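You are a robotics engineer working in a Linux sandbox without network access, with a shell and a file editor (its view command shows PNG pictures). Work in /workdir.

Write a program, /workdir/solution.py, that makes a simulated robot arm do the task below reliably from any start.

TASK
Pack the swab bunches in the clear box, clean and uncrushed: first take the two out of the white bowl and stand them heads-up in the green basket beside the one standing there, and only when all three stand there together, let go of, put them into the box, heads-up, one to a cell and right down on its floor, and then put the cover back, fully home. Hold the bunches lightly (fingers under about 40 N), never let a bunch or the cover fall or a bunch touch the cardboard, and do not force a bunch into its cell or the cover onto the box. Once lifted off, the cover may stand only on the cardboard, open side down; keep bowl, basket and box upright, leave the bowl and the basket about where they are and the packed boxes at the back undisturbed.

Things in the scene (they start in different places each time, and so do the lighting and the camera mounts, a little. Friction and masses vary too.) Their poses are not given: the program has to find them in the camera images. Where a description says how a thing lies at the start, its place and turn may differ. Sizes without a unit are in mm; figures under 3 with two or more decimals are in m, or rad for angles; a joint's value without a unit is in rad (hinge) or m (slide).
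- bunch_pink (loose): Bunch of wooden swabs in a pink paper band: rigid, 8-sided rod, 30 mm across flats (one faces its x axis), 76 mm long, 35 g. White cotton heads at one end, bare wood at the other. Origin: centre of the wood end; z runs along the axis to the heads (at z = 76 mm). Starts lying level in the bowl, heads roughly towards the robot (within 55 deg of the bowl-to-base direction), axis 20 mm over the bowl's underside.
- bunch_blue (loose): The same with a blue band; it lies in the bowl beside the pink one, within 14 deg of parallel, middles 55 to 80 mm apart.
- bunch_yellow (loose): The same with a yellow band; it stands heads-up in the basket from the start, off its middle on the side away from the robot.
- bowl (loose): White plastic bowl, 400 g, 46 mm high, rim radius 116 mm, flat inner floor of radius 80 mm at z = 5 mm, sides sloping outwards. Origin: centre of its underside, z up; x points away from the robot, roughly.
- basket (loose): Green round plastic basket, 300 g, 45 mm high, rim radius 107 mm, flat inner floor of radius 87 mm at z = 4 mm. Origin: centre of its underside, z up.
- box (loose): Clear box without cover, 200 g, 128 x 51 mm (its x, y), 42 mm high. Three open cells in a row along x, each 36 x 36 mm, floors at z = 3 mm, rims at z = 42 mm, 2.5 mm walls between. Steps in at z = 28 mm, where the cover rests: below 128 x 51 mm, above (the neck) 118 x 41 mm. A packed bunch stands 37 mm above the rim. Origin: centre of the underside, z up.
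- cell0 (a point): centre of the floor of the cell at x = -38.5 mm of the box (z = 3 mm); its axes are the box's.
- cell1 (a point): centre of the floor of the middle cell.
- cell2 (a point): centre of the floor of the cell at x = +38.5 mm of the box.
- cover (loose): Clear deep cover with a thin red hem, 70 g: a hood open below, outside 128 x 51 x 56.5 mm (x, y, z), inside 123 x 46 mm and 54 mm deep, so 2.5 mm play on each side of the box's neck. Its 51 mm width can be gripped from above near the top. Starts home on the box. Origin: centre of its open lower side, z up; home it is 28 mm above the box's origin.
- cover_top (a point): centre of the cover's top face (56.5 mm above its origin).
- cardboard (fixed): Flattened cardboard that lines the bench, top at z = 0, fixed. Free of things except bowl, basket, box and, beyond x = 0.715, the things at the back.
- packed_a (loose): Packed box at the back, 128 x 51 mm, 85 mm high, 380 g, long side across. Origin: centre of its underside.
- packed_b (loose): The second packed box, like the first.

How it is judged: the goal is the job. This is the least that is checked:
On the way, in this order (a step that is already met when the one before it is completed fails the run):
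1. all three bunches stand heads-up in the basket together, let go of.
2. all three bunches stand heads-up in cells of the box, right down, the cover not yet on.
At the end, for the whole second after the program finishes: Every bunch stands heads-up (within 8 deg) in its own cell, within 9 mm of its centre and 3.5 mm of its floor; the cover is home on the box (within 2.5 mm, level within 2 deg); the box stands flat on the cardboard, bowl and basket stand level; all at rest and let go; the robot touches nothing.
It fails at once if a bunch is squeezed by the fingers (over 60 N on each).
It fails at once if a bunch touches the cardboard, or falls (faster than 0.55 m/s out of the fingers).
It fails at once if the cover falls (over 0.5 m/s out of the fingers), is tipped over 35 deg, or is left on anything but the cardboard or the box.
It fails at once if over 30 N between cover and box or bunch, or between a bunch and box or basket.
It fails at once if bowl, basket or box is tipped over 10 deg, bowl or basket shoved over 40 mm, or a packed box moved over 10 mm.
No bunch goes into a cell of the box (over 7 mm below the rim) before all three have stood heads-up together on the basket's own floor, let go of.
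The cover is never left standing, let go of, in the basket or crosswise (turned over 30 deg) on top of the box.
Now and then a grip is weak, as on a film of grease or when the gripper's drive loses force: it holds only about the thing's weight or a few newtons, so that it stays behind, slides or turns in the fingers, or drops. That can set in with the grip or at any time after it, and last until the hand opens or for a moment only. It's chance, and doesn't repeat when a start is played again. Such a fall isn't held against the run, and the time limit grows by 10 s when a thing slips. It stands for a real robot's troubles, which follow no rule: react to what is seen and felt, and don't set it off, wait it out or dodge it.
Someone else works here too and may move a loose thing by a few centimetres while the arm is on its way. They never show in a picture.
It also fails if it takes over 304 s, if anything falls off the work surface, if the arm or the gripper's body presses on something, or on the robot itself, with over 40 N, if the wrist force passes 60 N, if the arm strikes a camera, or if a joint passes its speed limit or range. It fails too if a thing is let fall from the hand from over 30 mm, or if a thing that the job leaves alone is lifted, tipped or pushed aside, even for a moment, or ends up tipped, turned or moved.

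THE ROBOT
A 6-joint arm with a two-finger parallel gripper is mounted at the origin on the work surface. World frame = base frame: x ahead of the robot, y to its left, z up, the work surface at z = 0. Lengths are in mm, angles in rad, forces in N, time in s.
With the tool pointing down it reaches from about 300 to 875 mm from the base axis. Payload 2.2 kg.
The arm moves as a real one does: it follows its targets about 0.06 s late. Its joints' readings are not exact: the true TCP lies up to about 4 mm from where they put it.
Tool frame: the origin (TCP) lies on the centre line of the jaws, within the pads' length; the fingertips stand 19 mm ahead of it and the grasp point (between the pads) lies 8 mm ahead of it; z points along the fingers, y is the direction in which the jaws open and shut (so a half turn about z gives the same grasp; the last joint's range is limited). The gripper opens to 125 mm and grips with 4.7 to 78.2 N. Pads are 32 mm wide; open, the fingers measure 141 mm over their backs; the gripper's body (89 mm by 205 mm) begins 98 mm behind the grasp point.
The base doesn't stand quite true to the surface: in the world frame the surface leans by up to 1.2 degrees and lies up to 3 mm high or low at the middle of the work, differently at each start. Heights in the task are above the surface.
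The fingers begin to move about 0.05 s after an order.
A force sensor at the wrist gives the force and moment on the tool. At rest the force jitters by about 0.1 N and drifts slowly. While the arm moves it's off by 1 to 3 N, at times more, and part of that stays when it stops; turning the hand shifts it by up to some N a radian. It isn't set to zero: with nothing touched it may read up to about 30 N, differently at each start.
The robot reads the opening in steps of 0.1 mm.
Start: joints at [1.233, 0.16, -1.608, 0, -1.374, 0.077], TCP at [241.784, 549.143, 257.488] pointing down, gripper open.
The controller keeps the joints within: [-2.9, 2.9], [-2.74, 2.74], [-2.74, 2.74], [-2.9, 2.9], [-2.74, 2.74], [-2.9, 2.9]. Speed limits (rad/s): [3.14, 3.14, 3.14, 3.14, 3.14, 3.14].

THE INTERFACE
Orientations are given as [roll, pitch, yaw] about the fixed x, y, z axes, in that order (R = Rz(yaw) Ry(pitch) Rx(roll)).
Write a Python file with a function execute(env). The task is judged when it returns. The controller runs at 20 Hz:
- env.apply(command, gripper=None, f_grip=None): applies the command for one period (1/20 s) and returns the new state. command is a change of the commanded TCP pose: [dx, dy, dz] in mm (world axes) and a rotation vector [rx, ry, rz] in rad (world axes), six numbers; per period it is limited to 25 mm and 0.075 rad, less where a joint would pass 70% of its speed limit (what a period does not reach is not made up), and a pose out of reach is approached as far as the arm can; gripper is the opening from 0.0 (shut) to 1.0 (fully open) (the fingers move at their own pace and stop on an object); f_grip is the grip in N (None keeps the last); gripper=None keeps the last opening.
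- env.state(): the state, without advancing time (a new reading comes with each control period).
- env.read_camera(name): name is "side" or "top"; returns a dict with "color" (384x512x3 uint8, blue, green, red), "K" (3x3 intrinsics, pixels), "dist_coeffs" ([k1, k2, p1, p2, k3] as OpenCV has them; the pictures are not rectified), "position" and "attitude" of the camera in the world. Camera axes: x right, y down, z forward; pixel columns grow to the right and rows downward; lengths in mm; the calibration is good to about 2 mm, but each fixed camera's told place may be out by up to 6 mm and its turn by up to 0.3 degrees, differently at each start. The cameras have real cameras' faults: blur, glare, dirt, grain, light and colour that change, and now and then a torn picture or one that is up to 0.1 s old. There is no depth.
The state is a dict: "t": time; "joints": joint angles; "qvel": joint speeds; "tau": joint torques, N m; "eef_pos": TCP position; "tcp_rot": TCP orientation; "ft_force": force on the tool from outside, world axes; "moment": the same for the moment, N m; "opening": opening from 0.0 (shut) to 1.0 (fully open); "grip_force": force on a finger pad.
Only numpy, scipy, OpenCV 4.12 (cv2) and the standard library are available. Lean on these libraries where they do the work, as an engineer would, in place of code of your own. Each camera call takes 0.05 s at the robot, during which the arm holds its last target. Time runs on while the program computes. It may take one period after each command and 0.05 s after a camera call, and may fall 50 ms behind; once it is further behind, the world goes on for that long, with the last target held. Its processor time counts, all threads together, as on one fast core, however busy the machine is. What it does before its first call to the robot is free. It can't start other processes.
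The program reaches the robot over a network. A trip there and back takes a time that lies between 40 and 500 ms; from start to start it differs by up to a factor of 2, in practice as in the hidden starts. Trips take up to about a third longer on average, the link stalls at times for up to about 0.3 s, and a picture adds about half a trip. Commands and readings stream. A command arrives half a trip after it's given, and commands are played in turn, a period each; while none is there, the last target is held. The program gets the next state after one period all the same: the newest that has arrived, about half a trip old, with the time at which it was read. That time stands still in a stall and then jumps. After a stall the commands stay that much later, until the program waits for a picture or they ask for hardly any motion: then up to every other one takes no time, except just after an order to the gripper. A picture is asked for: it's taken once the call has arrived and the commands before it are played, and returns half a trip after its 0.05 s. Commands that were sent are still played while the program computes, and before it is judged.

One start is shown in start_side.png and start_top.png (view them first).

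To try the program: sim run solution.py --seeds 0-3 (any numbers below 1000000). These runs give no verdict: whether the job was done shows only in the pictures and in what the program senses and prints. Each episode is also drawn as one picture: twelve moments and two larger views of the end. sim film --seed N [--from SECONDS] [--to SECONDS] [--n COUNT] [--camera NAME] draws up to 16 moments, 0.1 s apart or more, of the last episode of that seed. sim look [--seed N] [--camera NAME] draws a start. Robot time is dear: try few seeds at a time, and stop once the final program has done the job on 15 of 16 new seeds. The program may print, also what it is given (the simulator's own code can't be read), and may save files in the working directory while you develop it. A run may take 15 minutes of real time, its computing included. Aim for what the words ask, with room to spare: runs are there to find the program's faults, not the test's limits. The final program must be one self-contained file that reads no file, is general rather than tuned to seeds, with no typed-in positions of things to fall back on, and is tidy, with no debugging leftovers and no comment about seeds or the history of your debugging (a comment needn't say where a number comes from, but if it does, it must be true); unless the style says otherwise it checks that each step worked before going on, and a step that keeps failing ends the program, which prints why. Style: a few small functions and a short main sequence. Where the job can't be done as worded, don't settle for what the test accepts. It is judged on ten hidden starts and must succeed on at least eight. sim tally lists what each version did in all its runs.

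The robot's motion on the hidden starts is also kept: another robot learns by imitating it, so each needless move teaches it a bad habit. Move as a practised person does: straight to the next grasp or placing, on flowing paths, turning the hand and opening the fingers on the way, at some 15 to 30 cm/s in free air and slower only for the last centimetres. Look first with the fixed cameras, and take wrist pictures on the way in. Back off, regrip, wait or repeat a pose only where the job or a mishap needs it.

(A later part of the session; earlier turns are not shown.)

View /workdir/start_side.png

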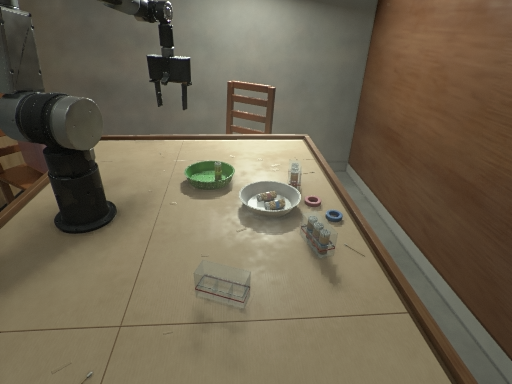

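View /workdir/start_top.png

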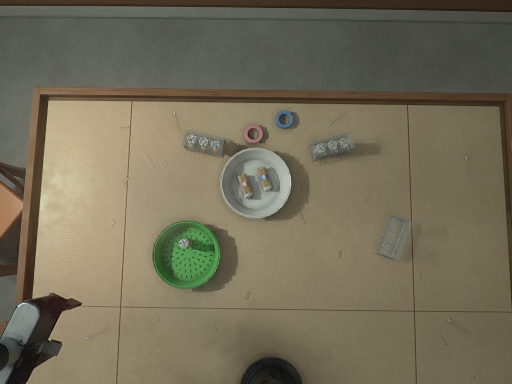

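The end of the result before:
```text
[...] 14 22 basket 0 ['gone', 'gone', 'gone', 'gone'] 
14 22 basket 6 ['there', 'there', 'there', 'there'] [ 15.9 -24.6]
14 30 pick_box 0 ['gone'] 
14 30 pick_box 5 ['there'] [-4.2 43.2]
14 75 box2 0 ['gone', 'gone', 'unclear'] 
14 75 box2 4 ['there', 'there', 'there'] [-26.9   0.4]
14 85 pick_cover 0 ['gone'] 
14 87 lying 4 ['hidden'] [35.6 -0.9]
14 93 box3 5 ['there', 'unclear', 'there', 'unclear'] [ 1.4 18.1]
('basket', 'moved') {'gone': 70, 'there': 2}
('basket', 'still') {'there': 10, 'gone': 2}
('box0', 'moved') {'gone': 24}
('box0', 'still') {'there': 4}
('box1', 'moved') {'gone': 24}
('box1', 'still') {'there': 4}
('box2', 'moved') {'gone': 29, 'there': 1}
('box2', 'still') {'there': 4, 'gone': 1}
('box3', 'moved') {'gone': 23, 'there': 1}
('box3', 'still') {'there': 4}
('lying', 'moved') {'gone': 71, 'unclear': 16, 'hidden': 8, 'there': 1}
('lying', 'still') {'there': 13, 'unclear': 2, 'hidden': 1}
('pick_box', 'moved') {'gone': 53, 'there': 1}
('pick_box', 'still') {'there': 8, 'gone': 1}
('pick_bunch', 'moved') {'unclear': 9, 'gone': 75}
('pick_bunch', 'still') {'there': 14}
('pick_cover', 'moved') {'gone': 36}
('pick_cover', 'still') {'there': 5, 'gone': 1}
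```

```bash
cd /workdir && sim run solution.py --seeds 100-103
```

```text
seed 100: ran (70.64 s, 1.66 s of it while the program computed)
  peaks (forces smoothed over 0.04 s; joint_speed as a share of its limit): {'wrist_N': 14.24, 'joint_speed': 0.45}
  printed:
    Done: the bunches are packed and the cover is home.
seed 101: ran (83.7 s, 1.45 s of it while the program computed)
  peaks (forces smoothed over 0.04 s; joint_speed as a share of its limit): {'wrist_N': 15.81, 'joint_speed': 0.42}
  printed:
    Done: the bunches are packed and the cover is home.
seed 102: ran (72.81 s, 1.61 s of it while the program computed)
  peaks (forces smoothed over 0.04 s; joint_speed as a share of its limit): {'wrist_N': 12.16, 'joint_speed': 0.45}
  printed:
    Done: the bunches are packed and the cover is home.
seed 103: ran (85.41 s, 1.79 s of it while the program computed)
  peaks (forces smoothed over 0.04 s; joint_speed as a share of its limit): {'wrist_N': 15.83, 'joint_speed': 0.44}
  printed:
    Done: the bunches are packed and the cover is home.
seed 100 drawn, picture: /workdir/pics/film_42_100.png
seed 101 drawn, picture: /workdir/pics/film_42_101.png
seed 102 drawn, picture: /workdir/pics/film_42_102.png
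seed 103 drawn, picture: /workdir/pics/film_42_103.png
4 run
```

View /workdir/pics/film_42_100.png

View /workdir/pics/film_42_101.png

View /workdir/pics/film_42_102.png

View /workdir/pics/film_42_103.png

```bash
cd /workdir && sim tally | tail -3
```

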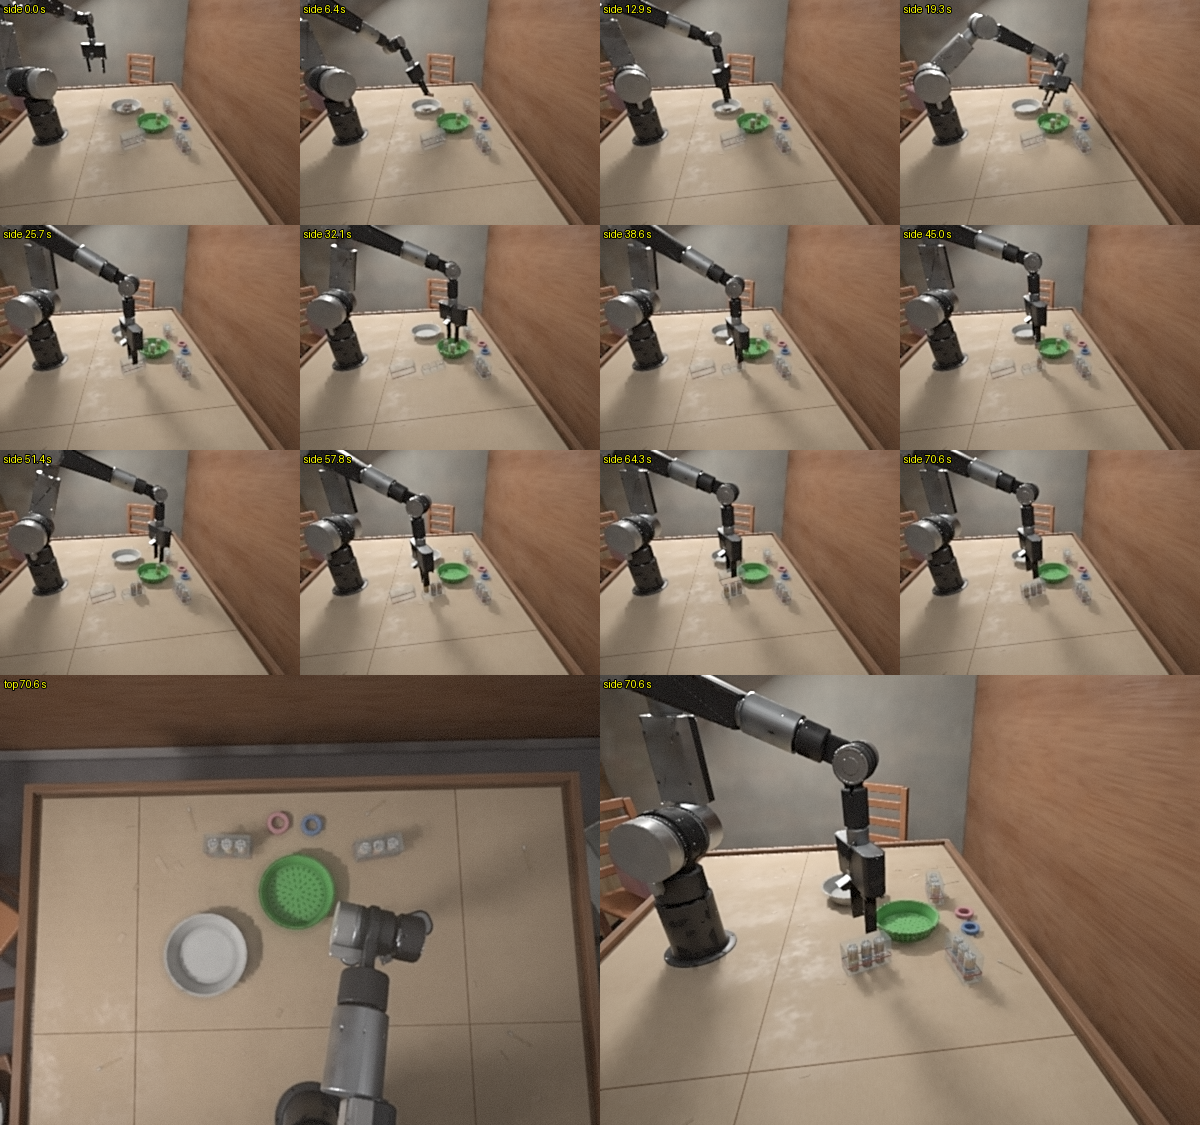

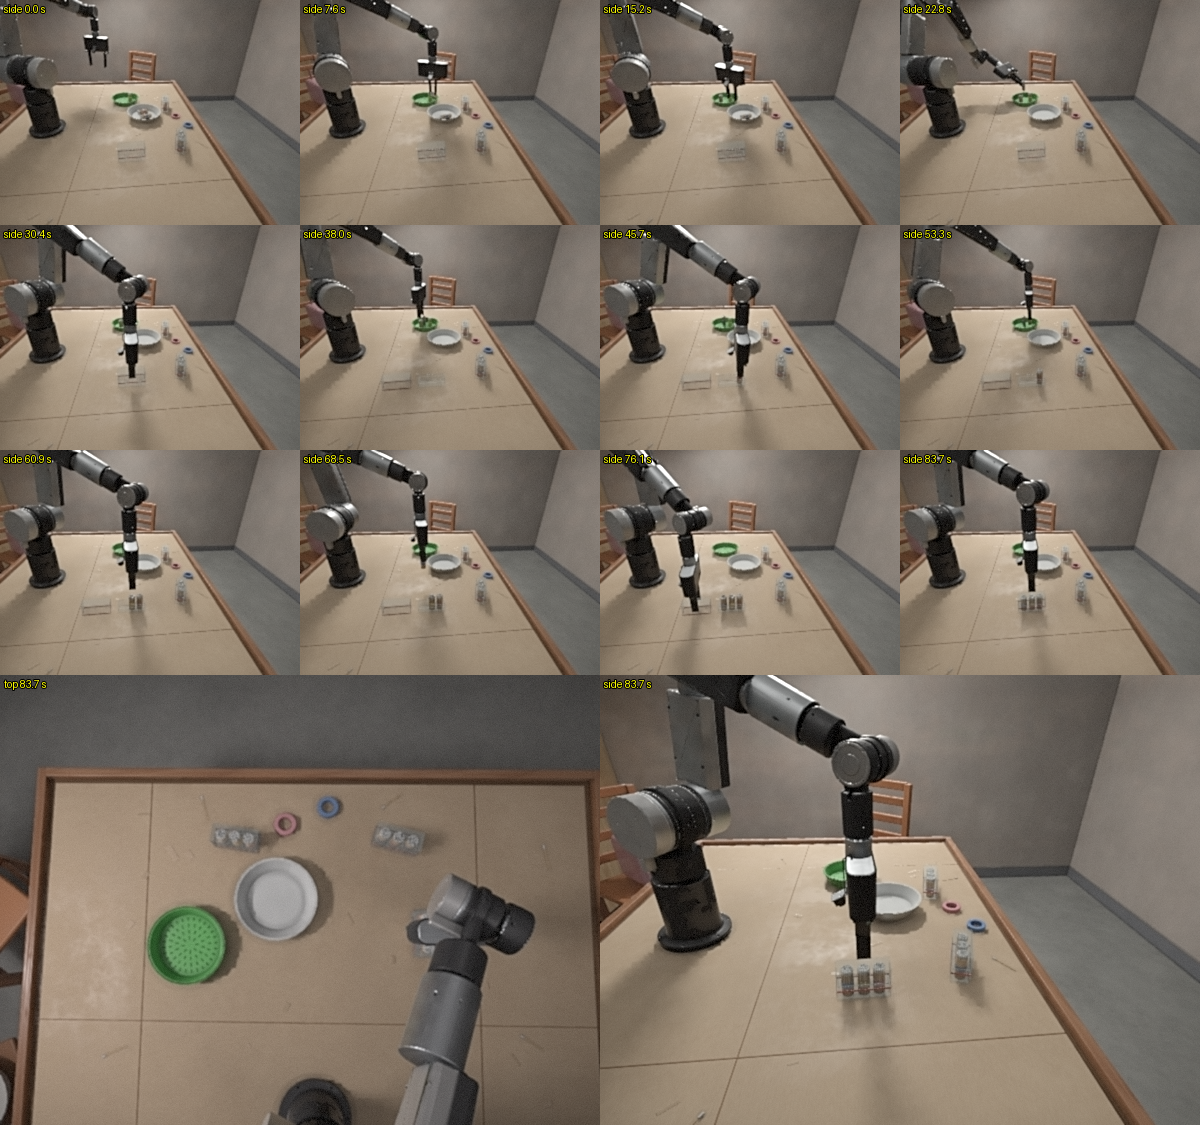

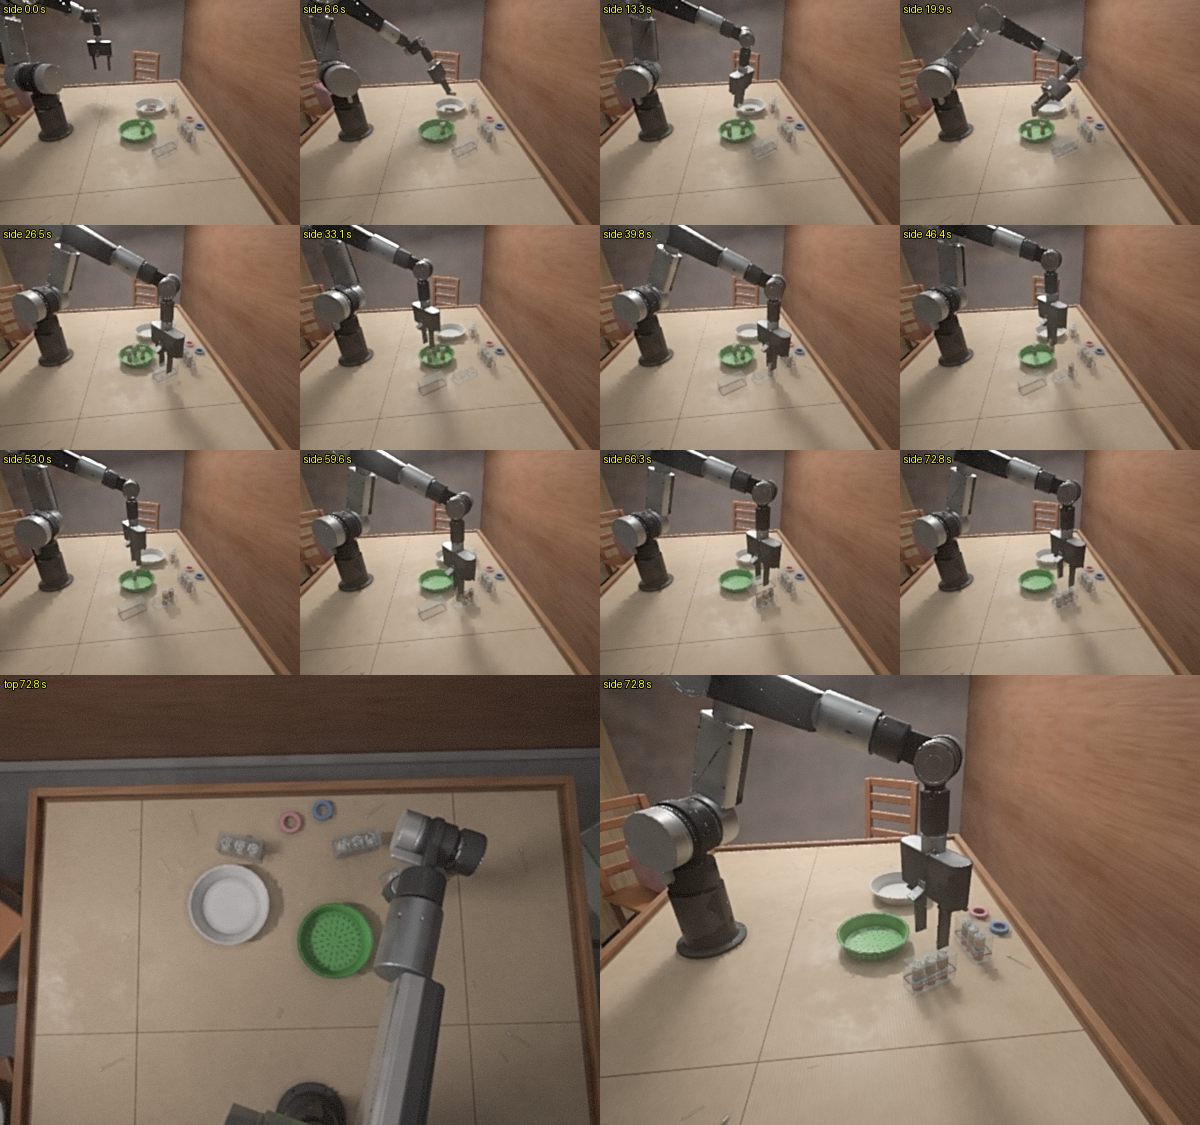

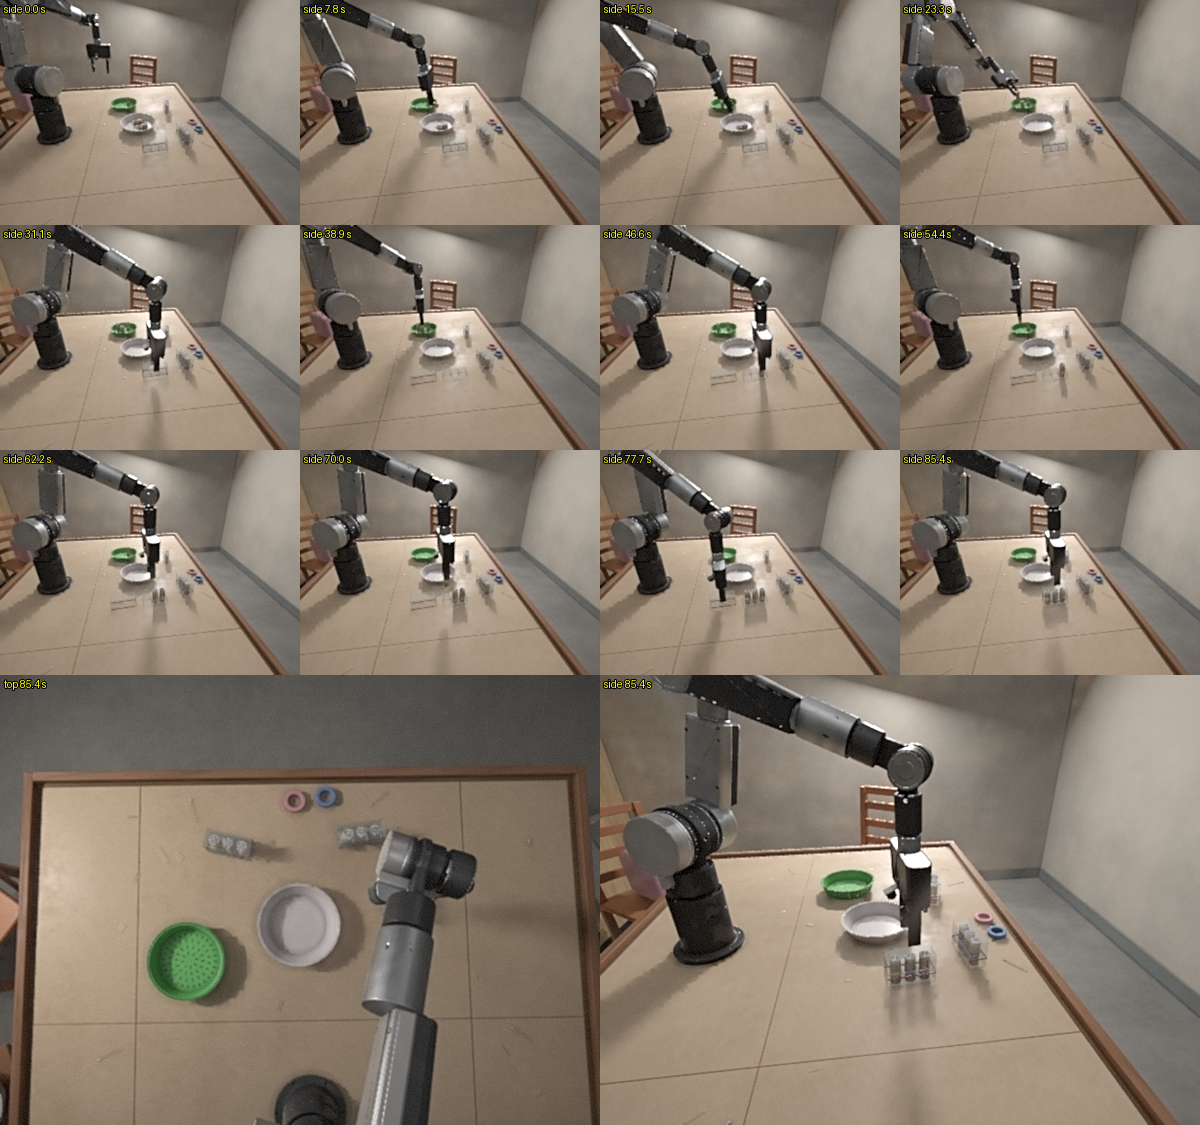

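```text
version 7, dev.py: 5 runs, on seeds 6-10; peak wrist force 15 N, highest fall 0 mm, largest shift of a thing to be left alone 0 mm
version 8, dev2.py: 6 runs, on seeds 11-14; peak wrist force 64 N, highest fall 80 mm, largest shift of a thing to be left alone 0 mm
version 9, solution.py as it stands: 4 runs, on seeds 100-103; peak wrist force 16 N, highest fall 0 mm, largest shift of a thing to be left alone 0 mm
```

```bash
cd /workdir && ls runs; cat > t14.py <<'P'
import pickle,numpy as np,cv2,dev,sys
class U(pickle.Unpickler):
    def find_class(s,m,n):
        try: return super().find_class(m,n)
        except Exception: return type(n,(),{})
rows=[]
for s in range(6):
    try: pics=U(open(f'runs/s{s}.pkl','rb')).load()[2]
    except Exception as e: print(s,e); continue
    T=[p for p in pics if p[0]=='top'];print(s,[round(p[2]['t']) for p in T])
    g=lambda p:(lambda x:x/cv2.GaussianBlur(x,(0,0),25))(cv2.cvtColor(p[1]['color'],cv2.COLOR_BGR2GRAY).astype('float32'))
    a,b=g(T[0]),g(T[-1])
    rows.append(cv2.resize(np.clip(np.dstack([a,a,b])*128,0,255).astype('uint8')[80:310,110:440],None,fx=1.8,fy=1.8))
cv2.imwrite('m_a.png',np.vstack([np.hstack(rows[i:i+2]) for i in range(0,len(rows)-1,2)]))
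P
python3 t14.py
```

```text
s0.pkl
s0.txt
s1.pkl
s1.txt
s10.pkl
s10.snap
s10.txt
s11.pkl
s11.snap
s11.txt
s12.pkl
s12.snap
s12.txt
s13.pkl
s13.snap
s13.txt
s14.pkl
s14.snap
s14.txt
s2.pkl
s2.txt
s3.pkl
s3.txt
s4.pkl
s4.txt
s5.pkl
s5.txt
s6.pkl
s6.snap
s6.txt
s7.pkl
s7.snap
s7.txt
s8.pkl
s8.snap
s8.txt
s9.pkl
s9.snap
s9.txt
0 [0, 3, 8, 14, 20, 35, 40, 45, 50, 54, 60]
1 [0, 4, 10, 16, 22, 37, 44, 49, 55, 61, 67]
2 [0, 3, 8, 14, 20, 35, 41, 45, 50, 55, 61]
3 [0, 4, 10, 16, 22, 39, 45, 50, 56, 62, 69]
4 [0, 4, 9, 14, 16, 19, 24, 40, 45, 51, 56, 61, 65, 69, 75, 79, 84]
5 [0, 5, 9, 14, 20, 36, 43, 49, 55, 61, 67]
```

View /workdir/m_a.png

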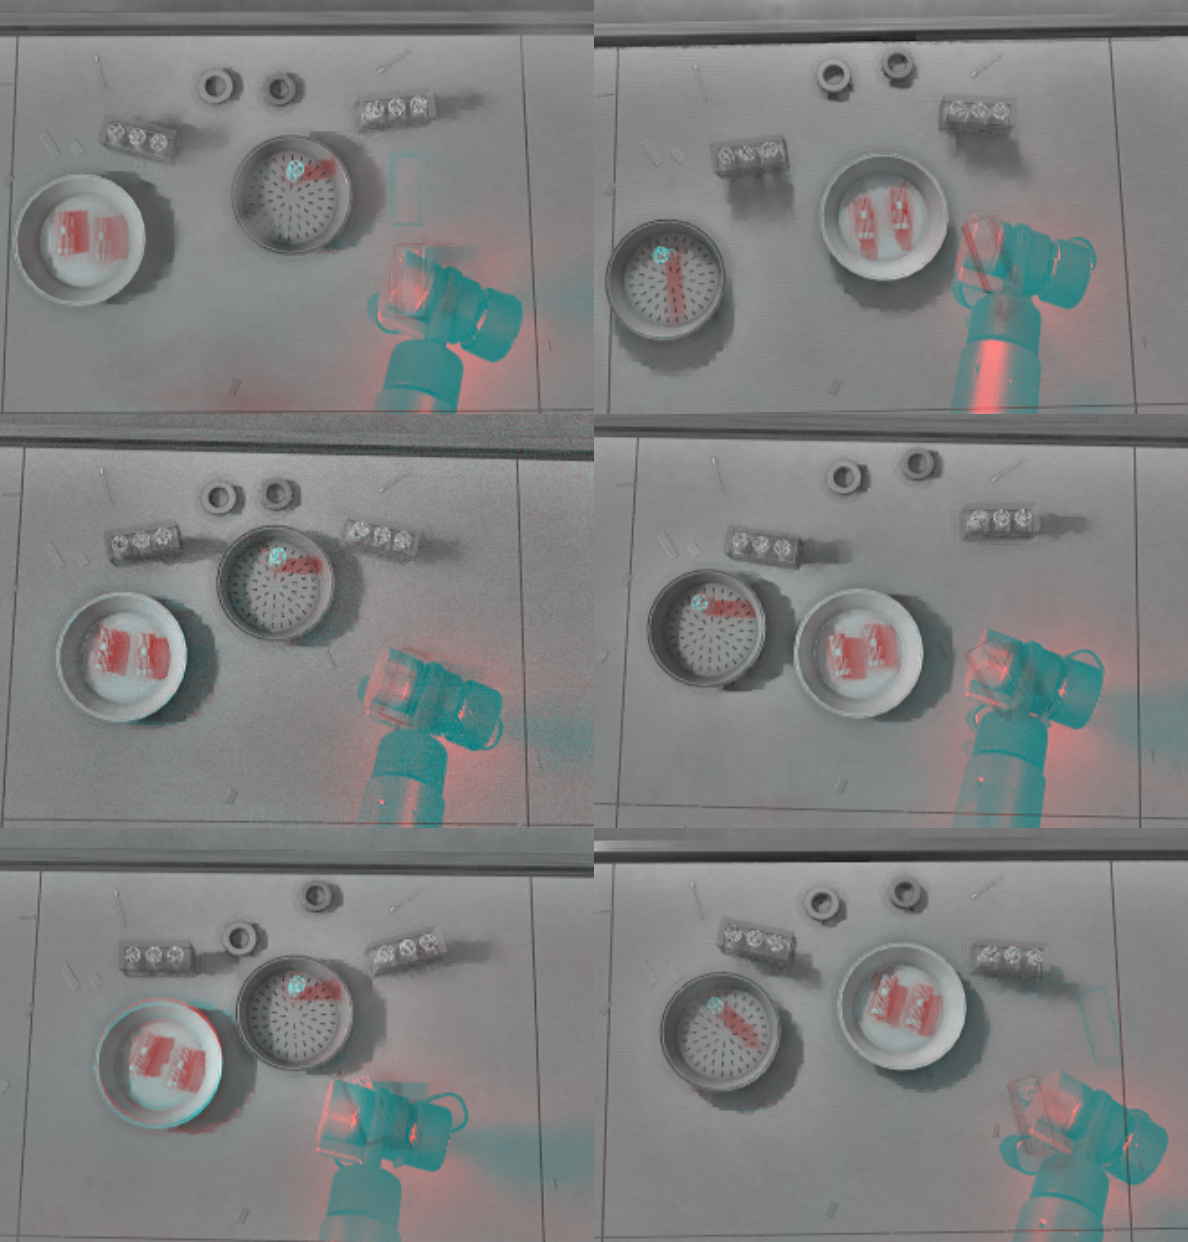

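```bash
cd /workdir && sim run solution.py --seeds 104-109; sim tally | tail -1
```

```text
seed 104: ran (70.69 s, 1.51 s of it while the program computed)
  peaks (forces smoothed over 0.04 s; joint_speed as a share of its limit): {'wrist_N': 13.65, 'joint_speed': 0.45}
  printed:
    Done: the bunches are packed and the cover is home.
seed 105: ran (76.31 s, 1.72 s of it while the program computed)
  peaks (forces smoothed over 0.04 s; joint_speed as a share of its limit): {'wrist_N': 15.16, 'joint_speed': 0.45}
  printed:
    Done: the bunches are packed and the cover is home.
seed 106: ran (79.71 s, 1.58 s of it while the program computed)
  peaks (forces smoothed over 0.04 s; joint_speed as a share of its limit): {'wrist_N': 11.77, 'joint_speed': 0.45}
  printed:
    Done: the bunches are packed and the cover is home.
seed 107: ran (73.01 s, 1.65 s of it while the program computed)
  peaks (forces smoothed over 0.04 s; joint_speed as a share of its limit): {'wrist_N': 13.27, 'joint_speed': 0.45}
  printed:
    Done: the bunches are packed and the cover is home.
seed 108: ran (74.15 s, 1.84 s of it while the program computed)
  peaks (forces smoothed over 0.04 s; joint_speed as a share of its limit): {'wrist_N': 17.94, 'joint_speed': 0.44}
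  printed:
    Done: the bunches are packed and the cover is home.
seed 109: ran (82.58 s, 2.04 s of it while the program computed)
  peaks (forces smoothed over 0.04 s; joint_speed as a share of its limit): {'wrist_N': 11.86, 'joint_speed': 0.44}
  printed:
    Done: the bunches are packed and the cover is home.
seed 104 drawn, picture: /workdir/pics/film_48_104.png
seed 105 drawn, picture: /workdir/pics/film_48_105.png
seed 106 drawn, picture: /workdir/pics/film_48_106.png
seed 107 drawn, picture: /workdir/pics/film_48_107.png
seed 108 drawn, picture: /workdir/pics/film_48_108.png
seed 109 drawn, picture: /workdir/pics/film_48_109.png
6 run
version 9, solution.py as it stands: 10 runs, on seeds 100-109; peak wrist force 18 N, highest fall 0 mm, largest shift of a thing to be left alone 0 mm
```

```bash
cd /workdir && cat > sheet.py <<'P'
import cv2,sys,glob,numpy as np
rows=[]
for s in sys.argv[1:]:
    im=cv2.imread(sorted(glob.glob(f'pics/film_*_{s}.png'))[-1])
    mid=cv2.resize(im[225:450,0:600][60:200],None,fx=1.2,fy=1.2);mid2=cv2.resize(im[0:225,600:1200][60:200],None,fx=1.2,fy=1.2)
    end=cv2.resize(im[860:1060,790:1040],(420,336),interpolation=cv2.INTER_CUBIC)
    r=np.hstack([np.vstack([mid2,mid]),end,cv2.resize(im[770:1050,130:480],(420,336))]);cv2.putText(r,s,(5,25),0,.8,(0,255,255),2);rows.append(r)
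cv2.imwrite('m_a.png',np.vstack(rows[:3]));cv2.imwrite('m_b.png',np.vstack(rows[3:]))
P
python3 sheet.py 104 105 106 107 108 109
```

View /workdir/m_a.png

View /workdir/m_b.png

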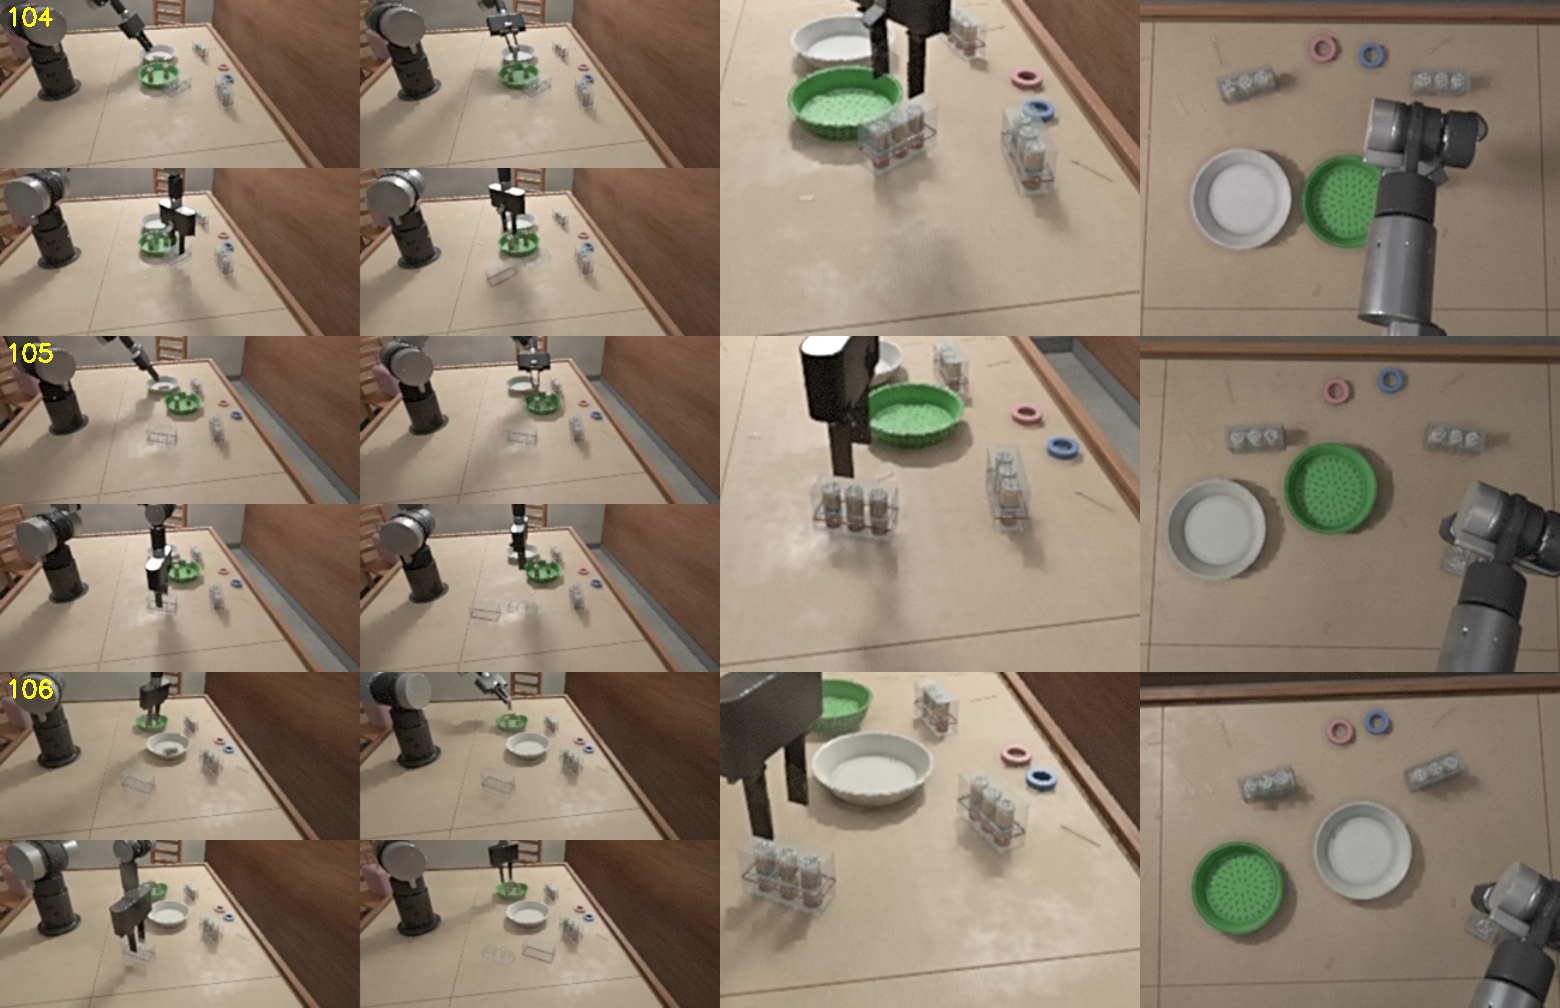

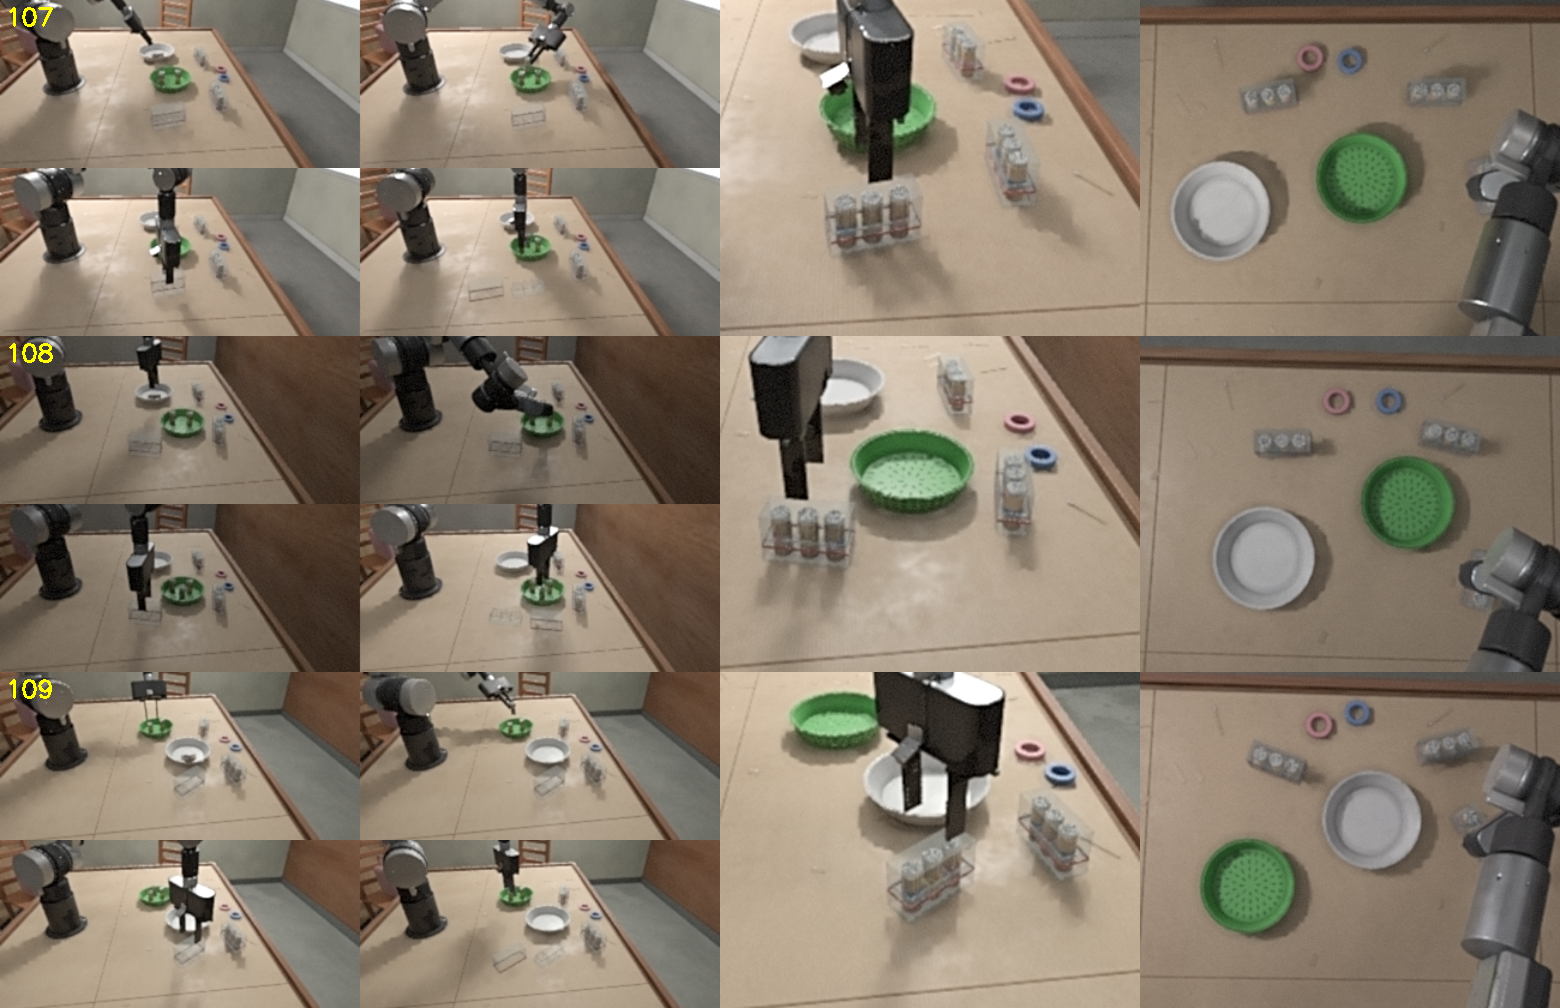

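```bash
cd /workdir && sim run solution.py --seeds 110-115; sim tally | tail -1; python3 sheet.py 110 111 112 113 114 115
```

```text
seed 110: ran (85.82 s, 2.0 s of it while the program computed)
  peaks (forces smoothed over 0.04 s; joint_speed as a share of its limit): {'wrist_N': 12.53, 'joint_speed': 0.44}
  printed:
    Done: the bunches are packed and the cover is home.
seed 111: ran (79.18 s, 2.07 s of it while the program computed)
  peaks (forces smoothed over 0.04 s; joint_speed as a share of its limit): {'wrist_N': 11.93, 'joint_speed': 0.44}
  printed:
    36 s, put_in_cell: it slipped out of the fingers
    49 s, pick_standing: blue is not where it was
    Done: the bunches are packed and the cover is home.
seed 112: ran (77.36 s, 1.89 s of it while the program computed)
  peaks (forces smoothed over 0.04 s; joint_speed as a share of its limit): {'wrist_N': 14.2, 'joint_speed': 0.45}
  printed:
    57 s, pick_standing: blue is not where it was
    Done: the bunches are packed and the cover is home.
seed 113: ran (74.13 s, 1.81 s of it while the program computed)
  peaks (forces smoothed over 0.04 s; joint_speed as a share of its limit): {'wrist_N': 13.82, 'joint_speed': 0.44}
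  printed:
    Done: the bunches are packed and the cover is home.
seed 114: ran (77.2 s, 1.48 s of it while the program computed)
  peaks (forces smoothed over 0.04 s; joint_speed as a share of its limit): {'wrist_N': 12.29, 'joint_speed': 0.36}
  printed:
    Done: the bunches are packed and the cover is home.
seed 115: ran (78.43 s, 1.68 s of it while the program computed)
  peaks (forces smoothed over 0.04 s; joint_speed as a share of its limit): {'wrist_N': 13.93, 'joint_speed': 0.45}
  printed:
    Done: the bunches are packed and the cover is home.
seed 110 drawn, picture: /workdir/pics/film_54_110.png
seed 111 drawn, picture: /workdir/pics/film_54_111.png
seed 112 drawn, picture: /workdir/pics/film_54_112.png
seed 113 drawn, picture: /workdir/pics/film_54_113.png
seed 114 drawn, picture: /workdir/pics/film_54_114.png
seed 115 drawn, picture: /workdir/pics/film_54_115.png
6 run
version 9, solution.py as it stands: 16 runs, on seeds 100-115; peak wrist force 18 N, highest fall 0 mm, largest shift of a thing to be left alone 0 mm
```

View /workdir/m_a.png

View /workdir/m_b.png

```bash
cd /workdir && sim film --seed 111 --from 34 --to 53 --n 16 --camera side; sim film --seed 112 --from 50 --to 62 --n 12 --camera top
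```

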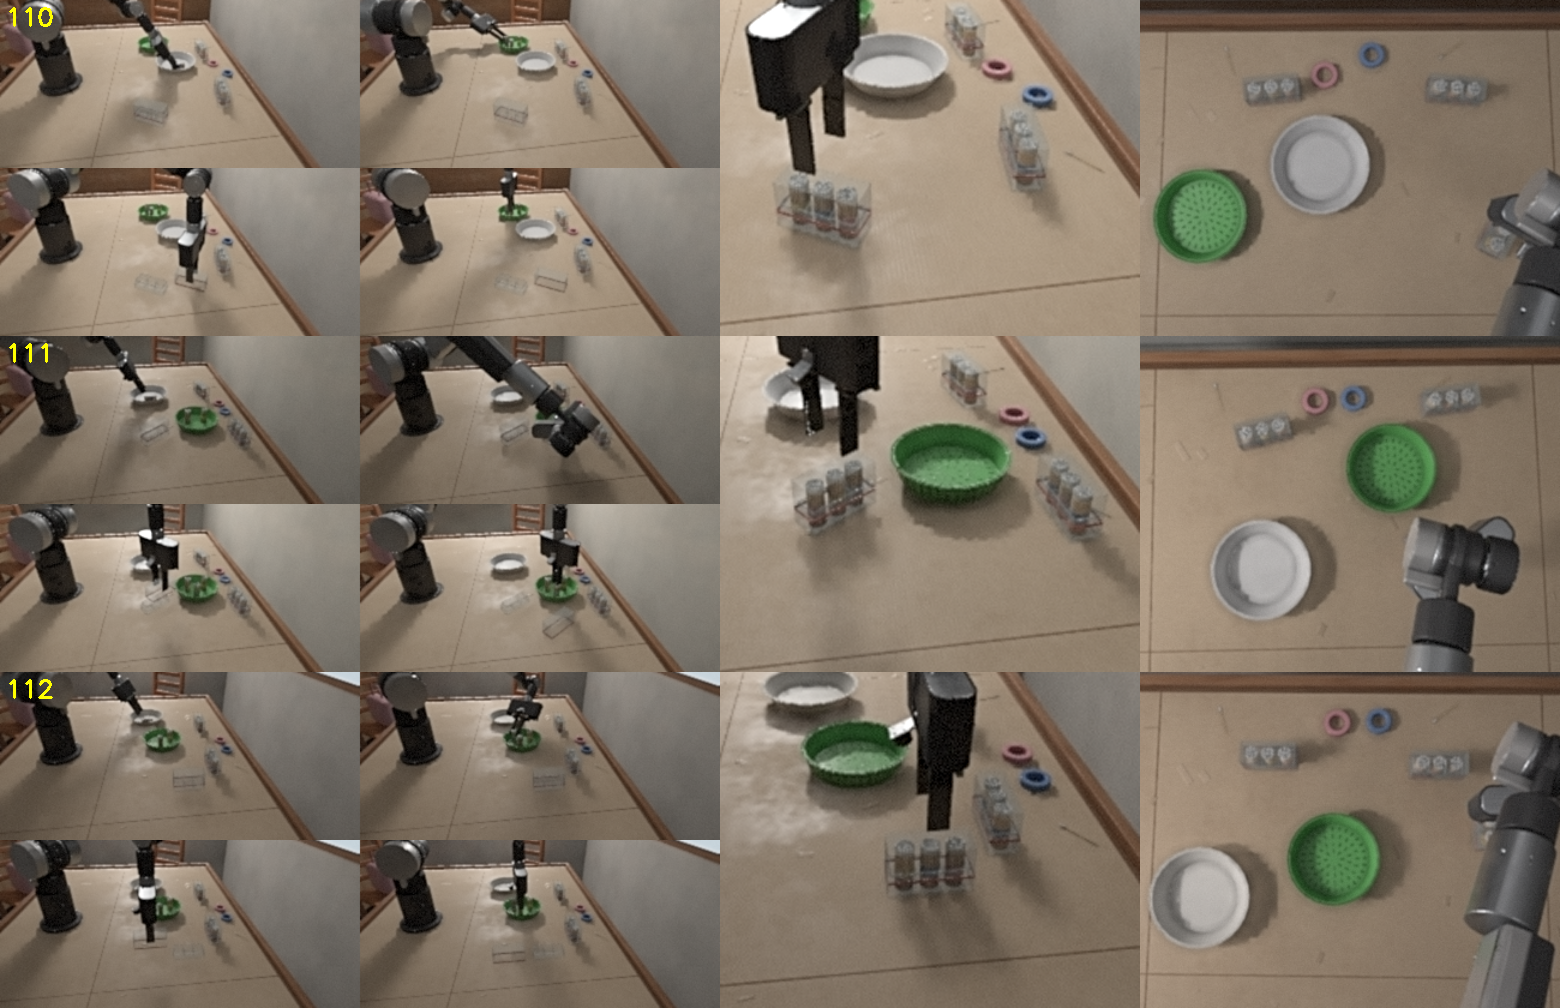

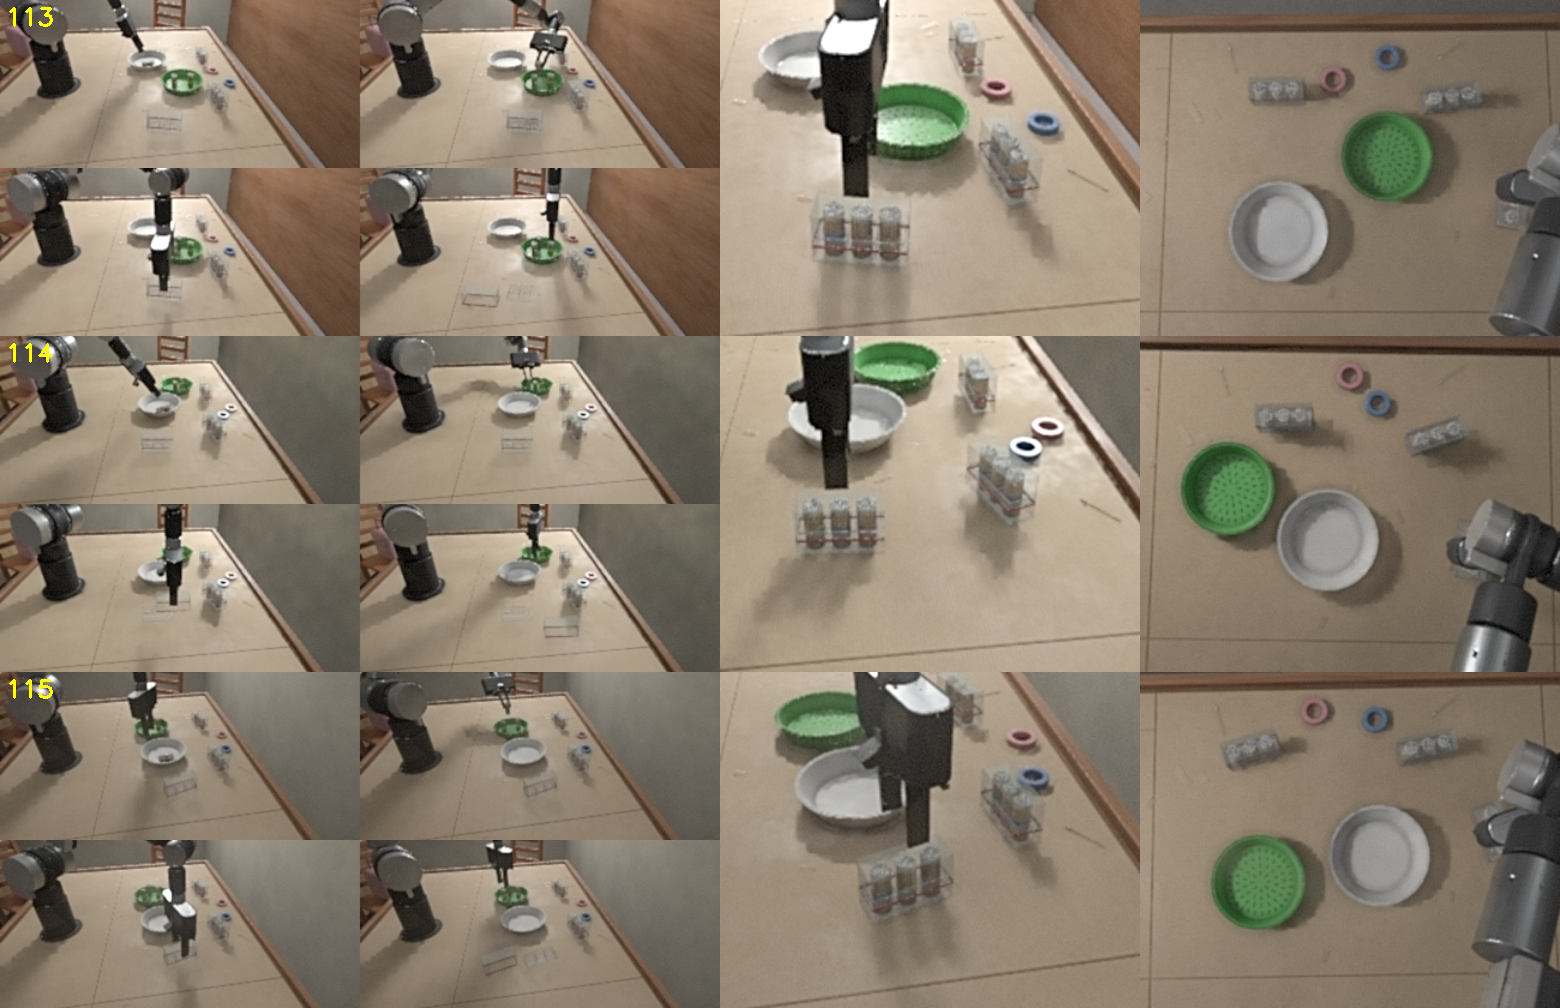

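```text
picture: /workdir/pics/part_4_111.png
picture: /workdir/pics/part_5_112.png
```

View /workdir/pics/part_4_111.png

View /workdir/pics/part_5_112.png

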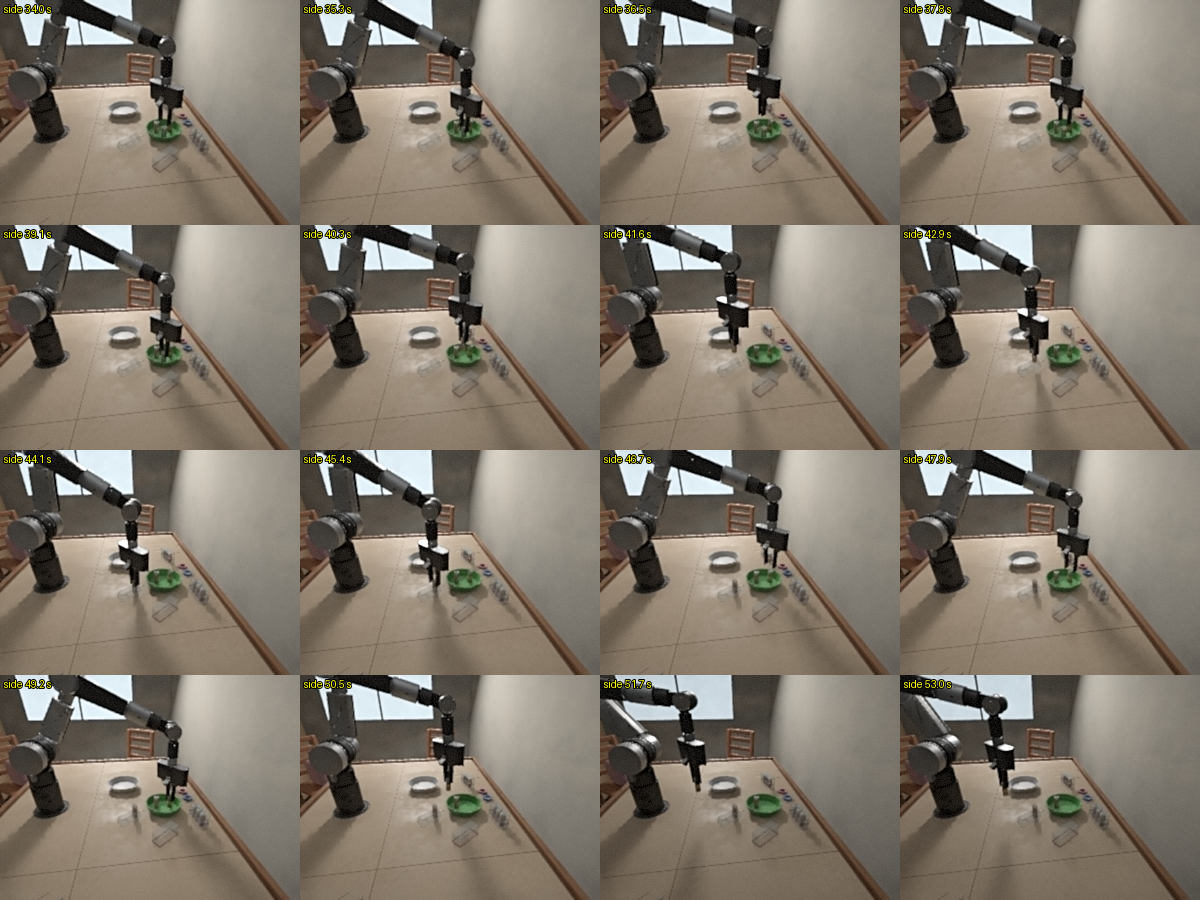

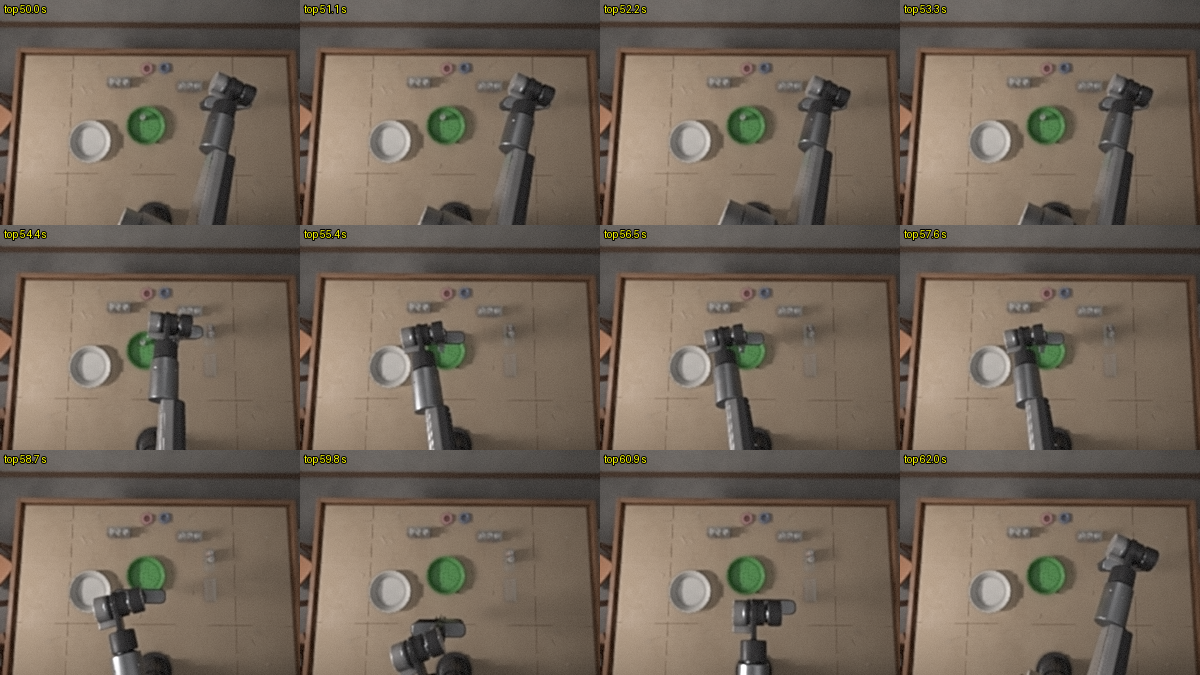

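```bash
cd /workdir && python3 - <<'P'
import re,collections
s=open('solution.py').read();c=collections.Counter(re.findall(r'[A-Za-z_]\w*',s))
print([n for n in set(re.findall(r'def (\w+)',s))|set(re.findall(r'\b[A-Z][A-Z_]+\b',s)) if c[n]<2], len(s.splitlines()))
P
grep -n -i 'seed\|open(\|pickle\|debug\|^import\|^from' solution.py; sim tally
```

```text
['execute', 'BGR', 'TM_CCORR', 'ZYZ'] 1207
7:import copy
8:from collections import Counter
10:import cv2
11:import numpy as np
12:from scipy.ndimage import convolve1d
13:from scipy.spatial.transform import Rotation
version 1, probe.py: 2 runs, on seeds 0-1; peak wrist force 0 N, highest fall 0 mm, largest shift of a thing to be left alone 0 mm
version 2, probe.py: 16 runs, on seeds 0-15; peak wrist force 1 N, highest fall 0 mm, largest shift of a thing to be left alone 0 mm
version 3, explore.py: 1 runs, on seeds 0; peak wrist force 30 N, highest fall 0 mm, largest shift of a thing to be left alone 0 mm
version 4, explore.py: 1 runs, on seeds 11; peak wrist force 2 N, highest fall 0 mm, largest shift of a thing to be left alone 0 mm
version 5, explore.py: 1 runs, on seeds 11; peak wrist force 8 N, highest fall 0 mm, largest shift of a thing to be left alone 0 mm
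version 6, dev.py: 6 runs, on seeds 0-5; peak wrist force 22 N, highest fall 0 mm, largest shift of a thing to be left alone 8 mm
version 7, dev.py: 5 runs, on seeds 6-10; peak wrist force 15 N, highest fall 0 mm, largest shift of a thing to be left alone 0 mm
version 8, dev2.py: 6 runs, on seeds 11-14; peak wrist force 64 N, highest fall 80 mm, largest shift of a thing to be left alone 0 mm
version 9, solution.py as it stands: 16 runs, on seeds 100-115; peak wrist force 18 N, highest fall 0 mm, largest shift of a thing to be left alone 0 mm
```

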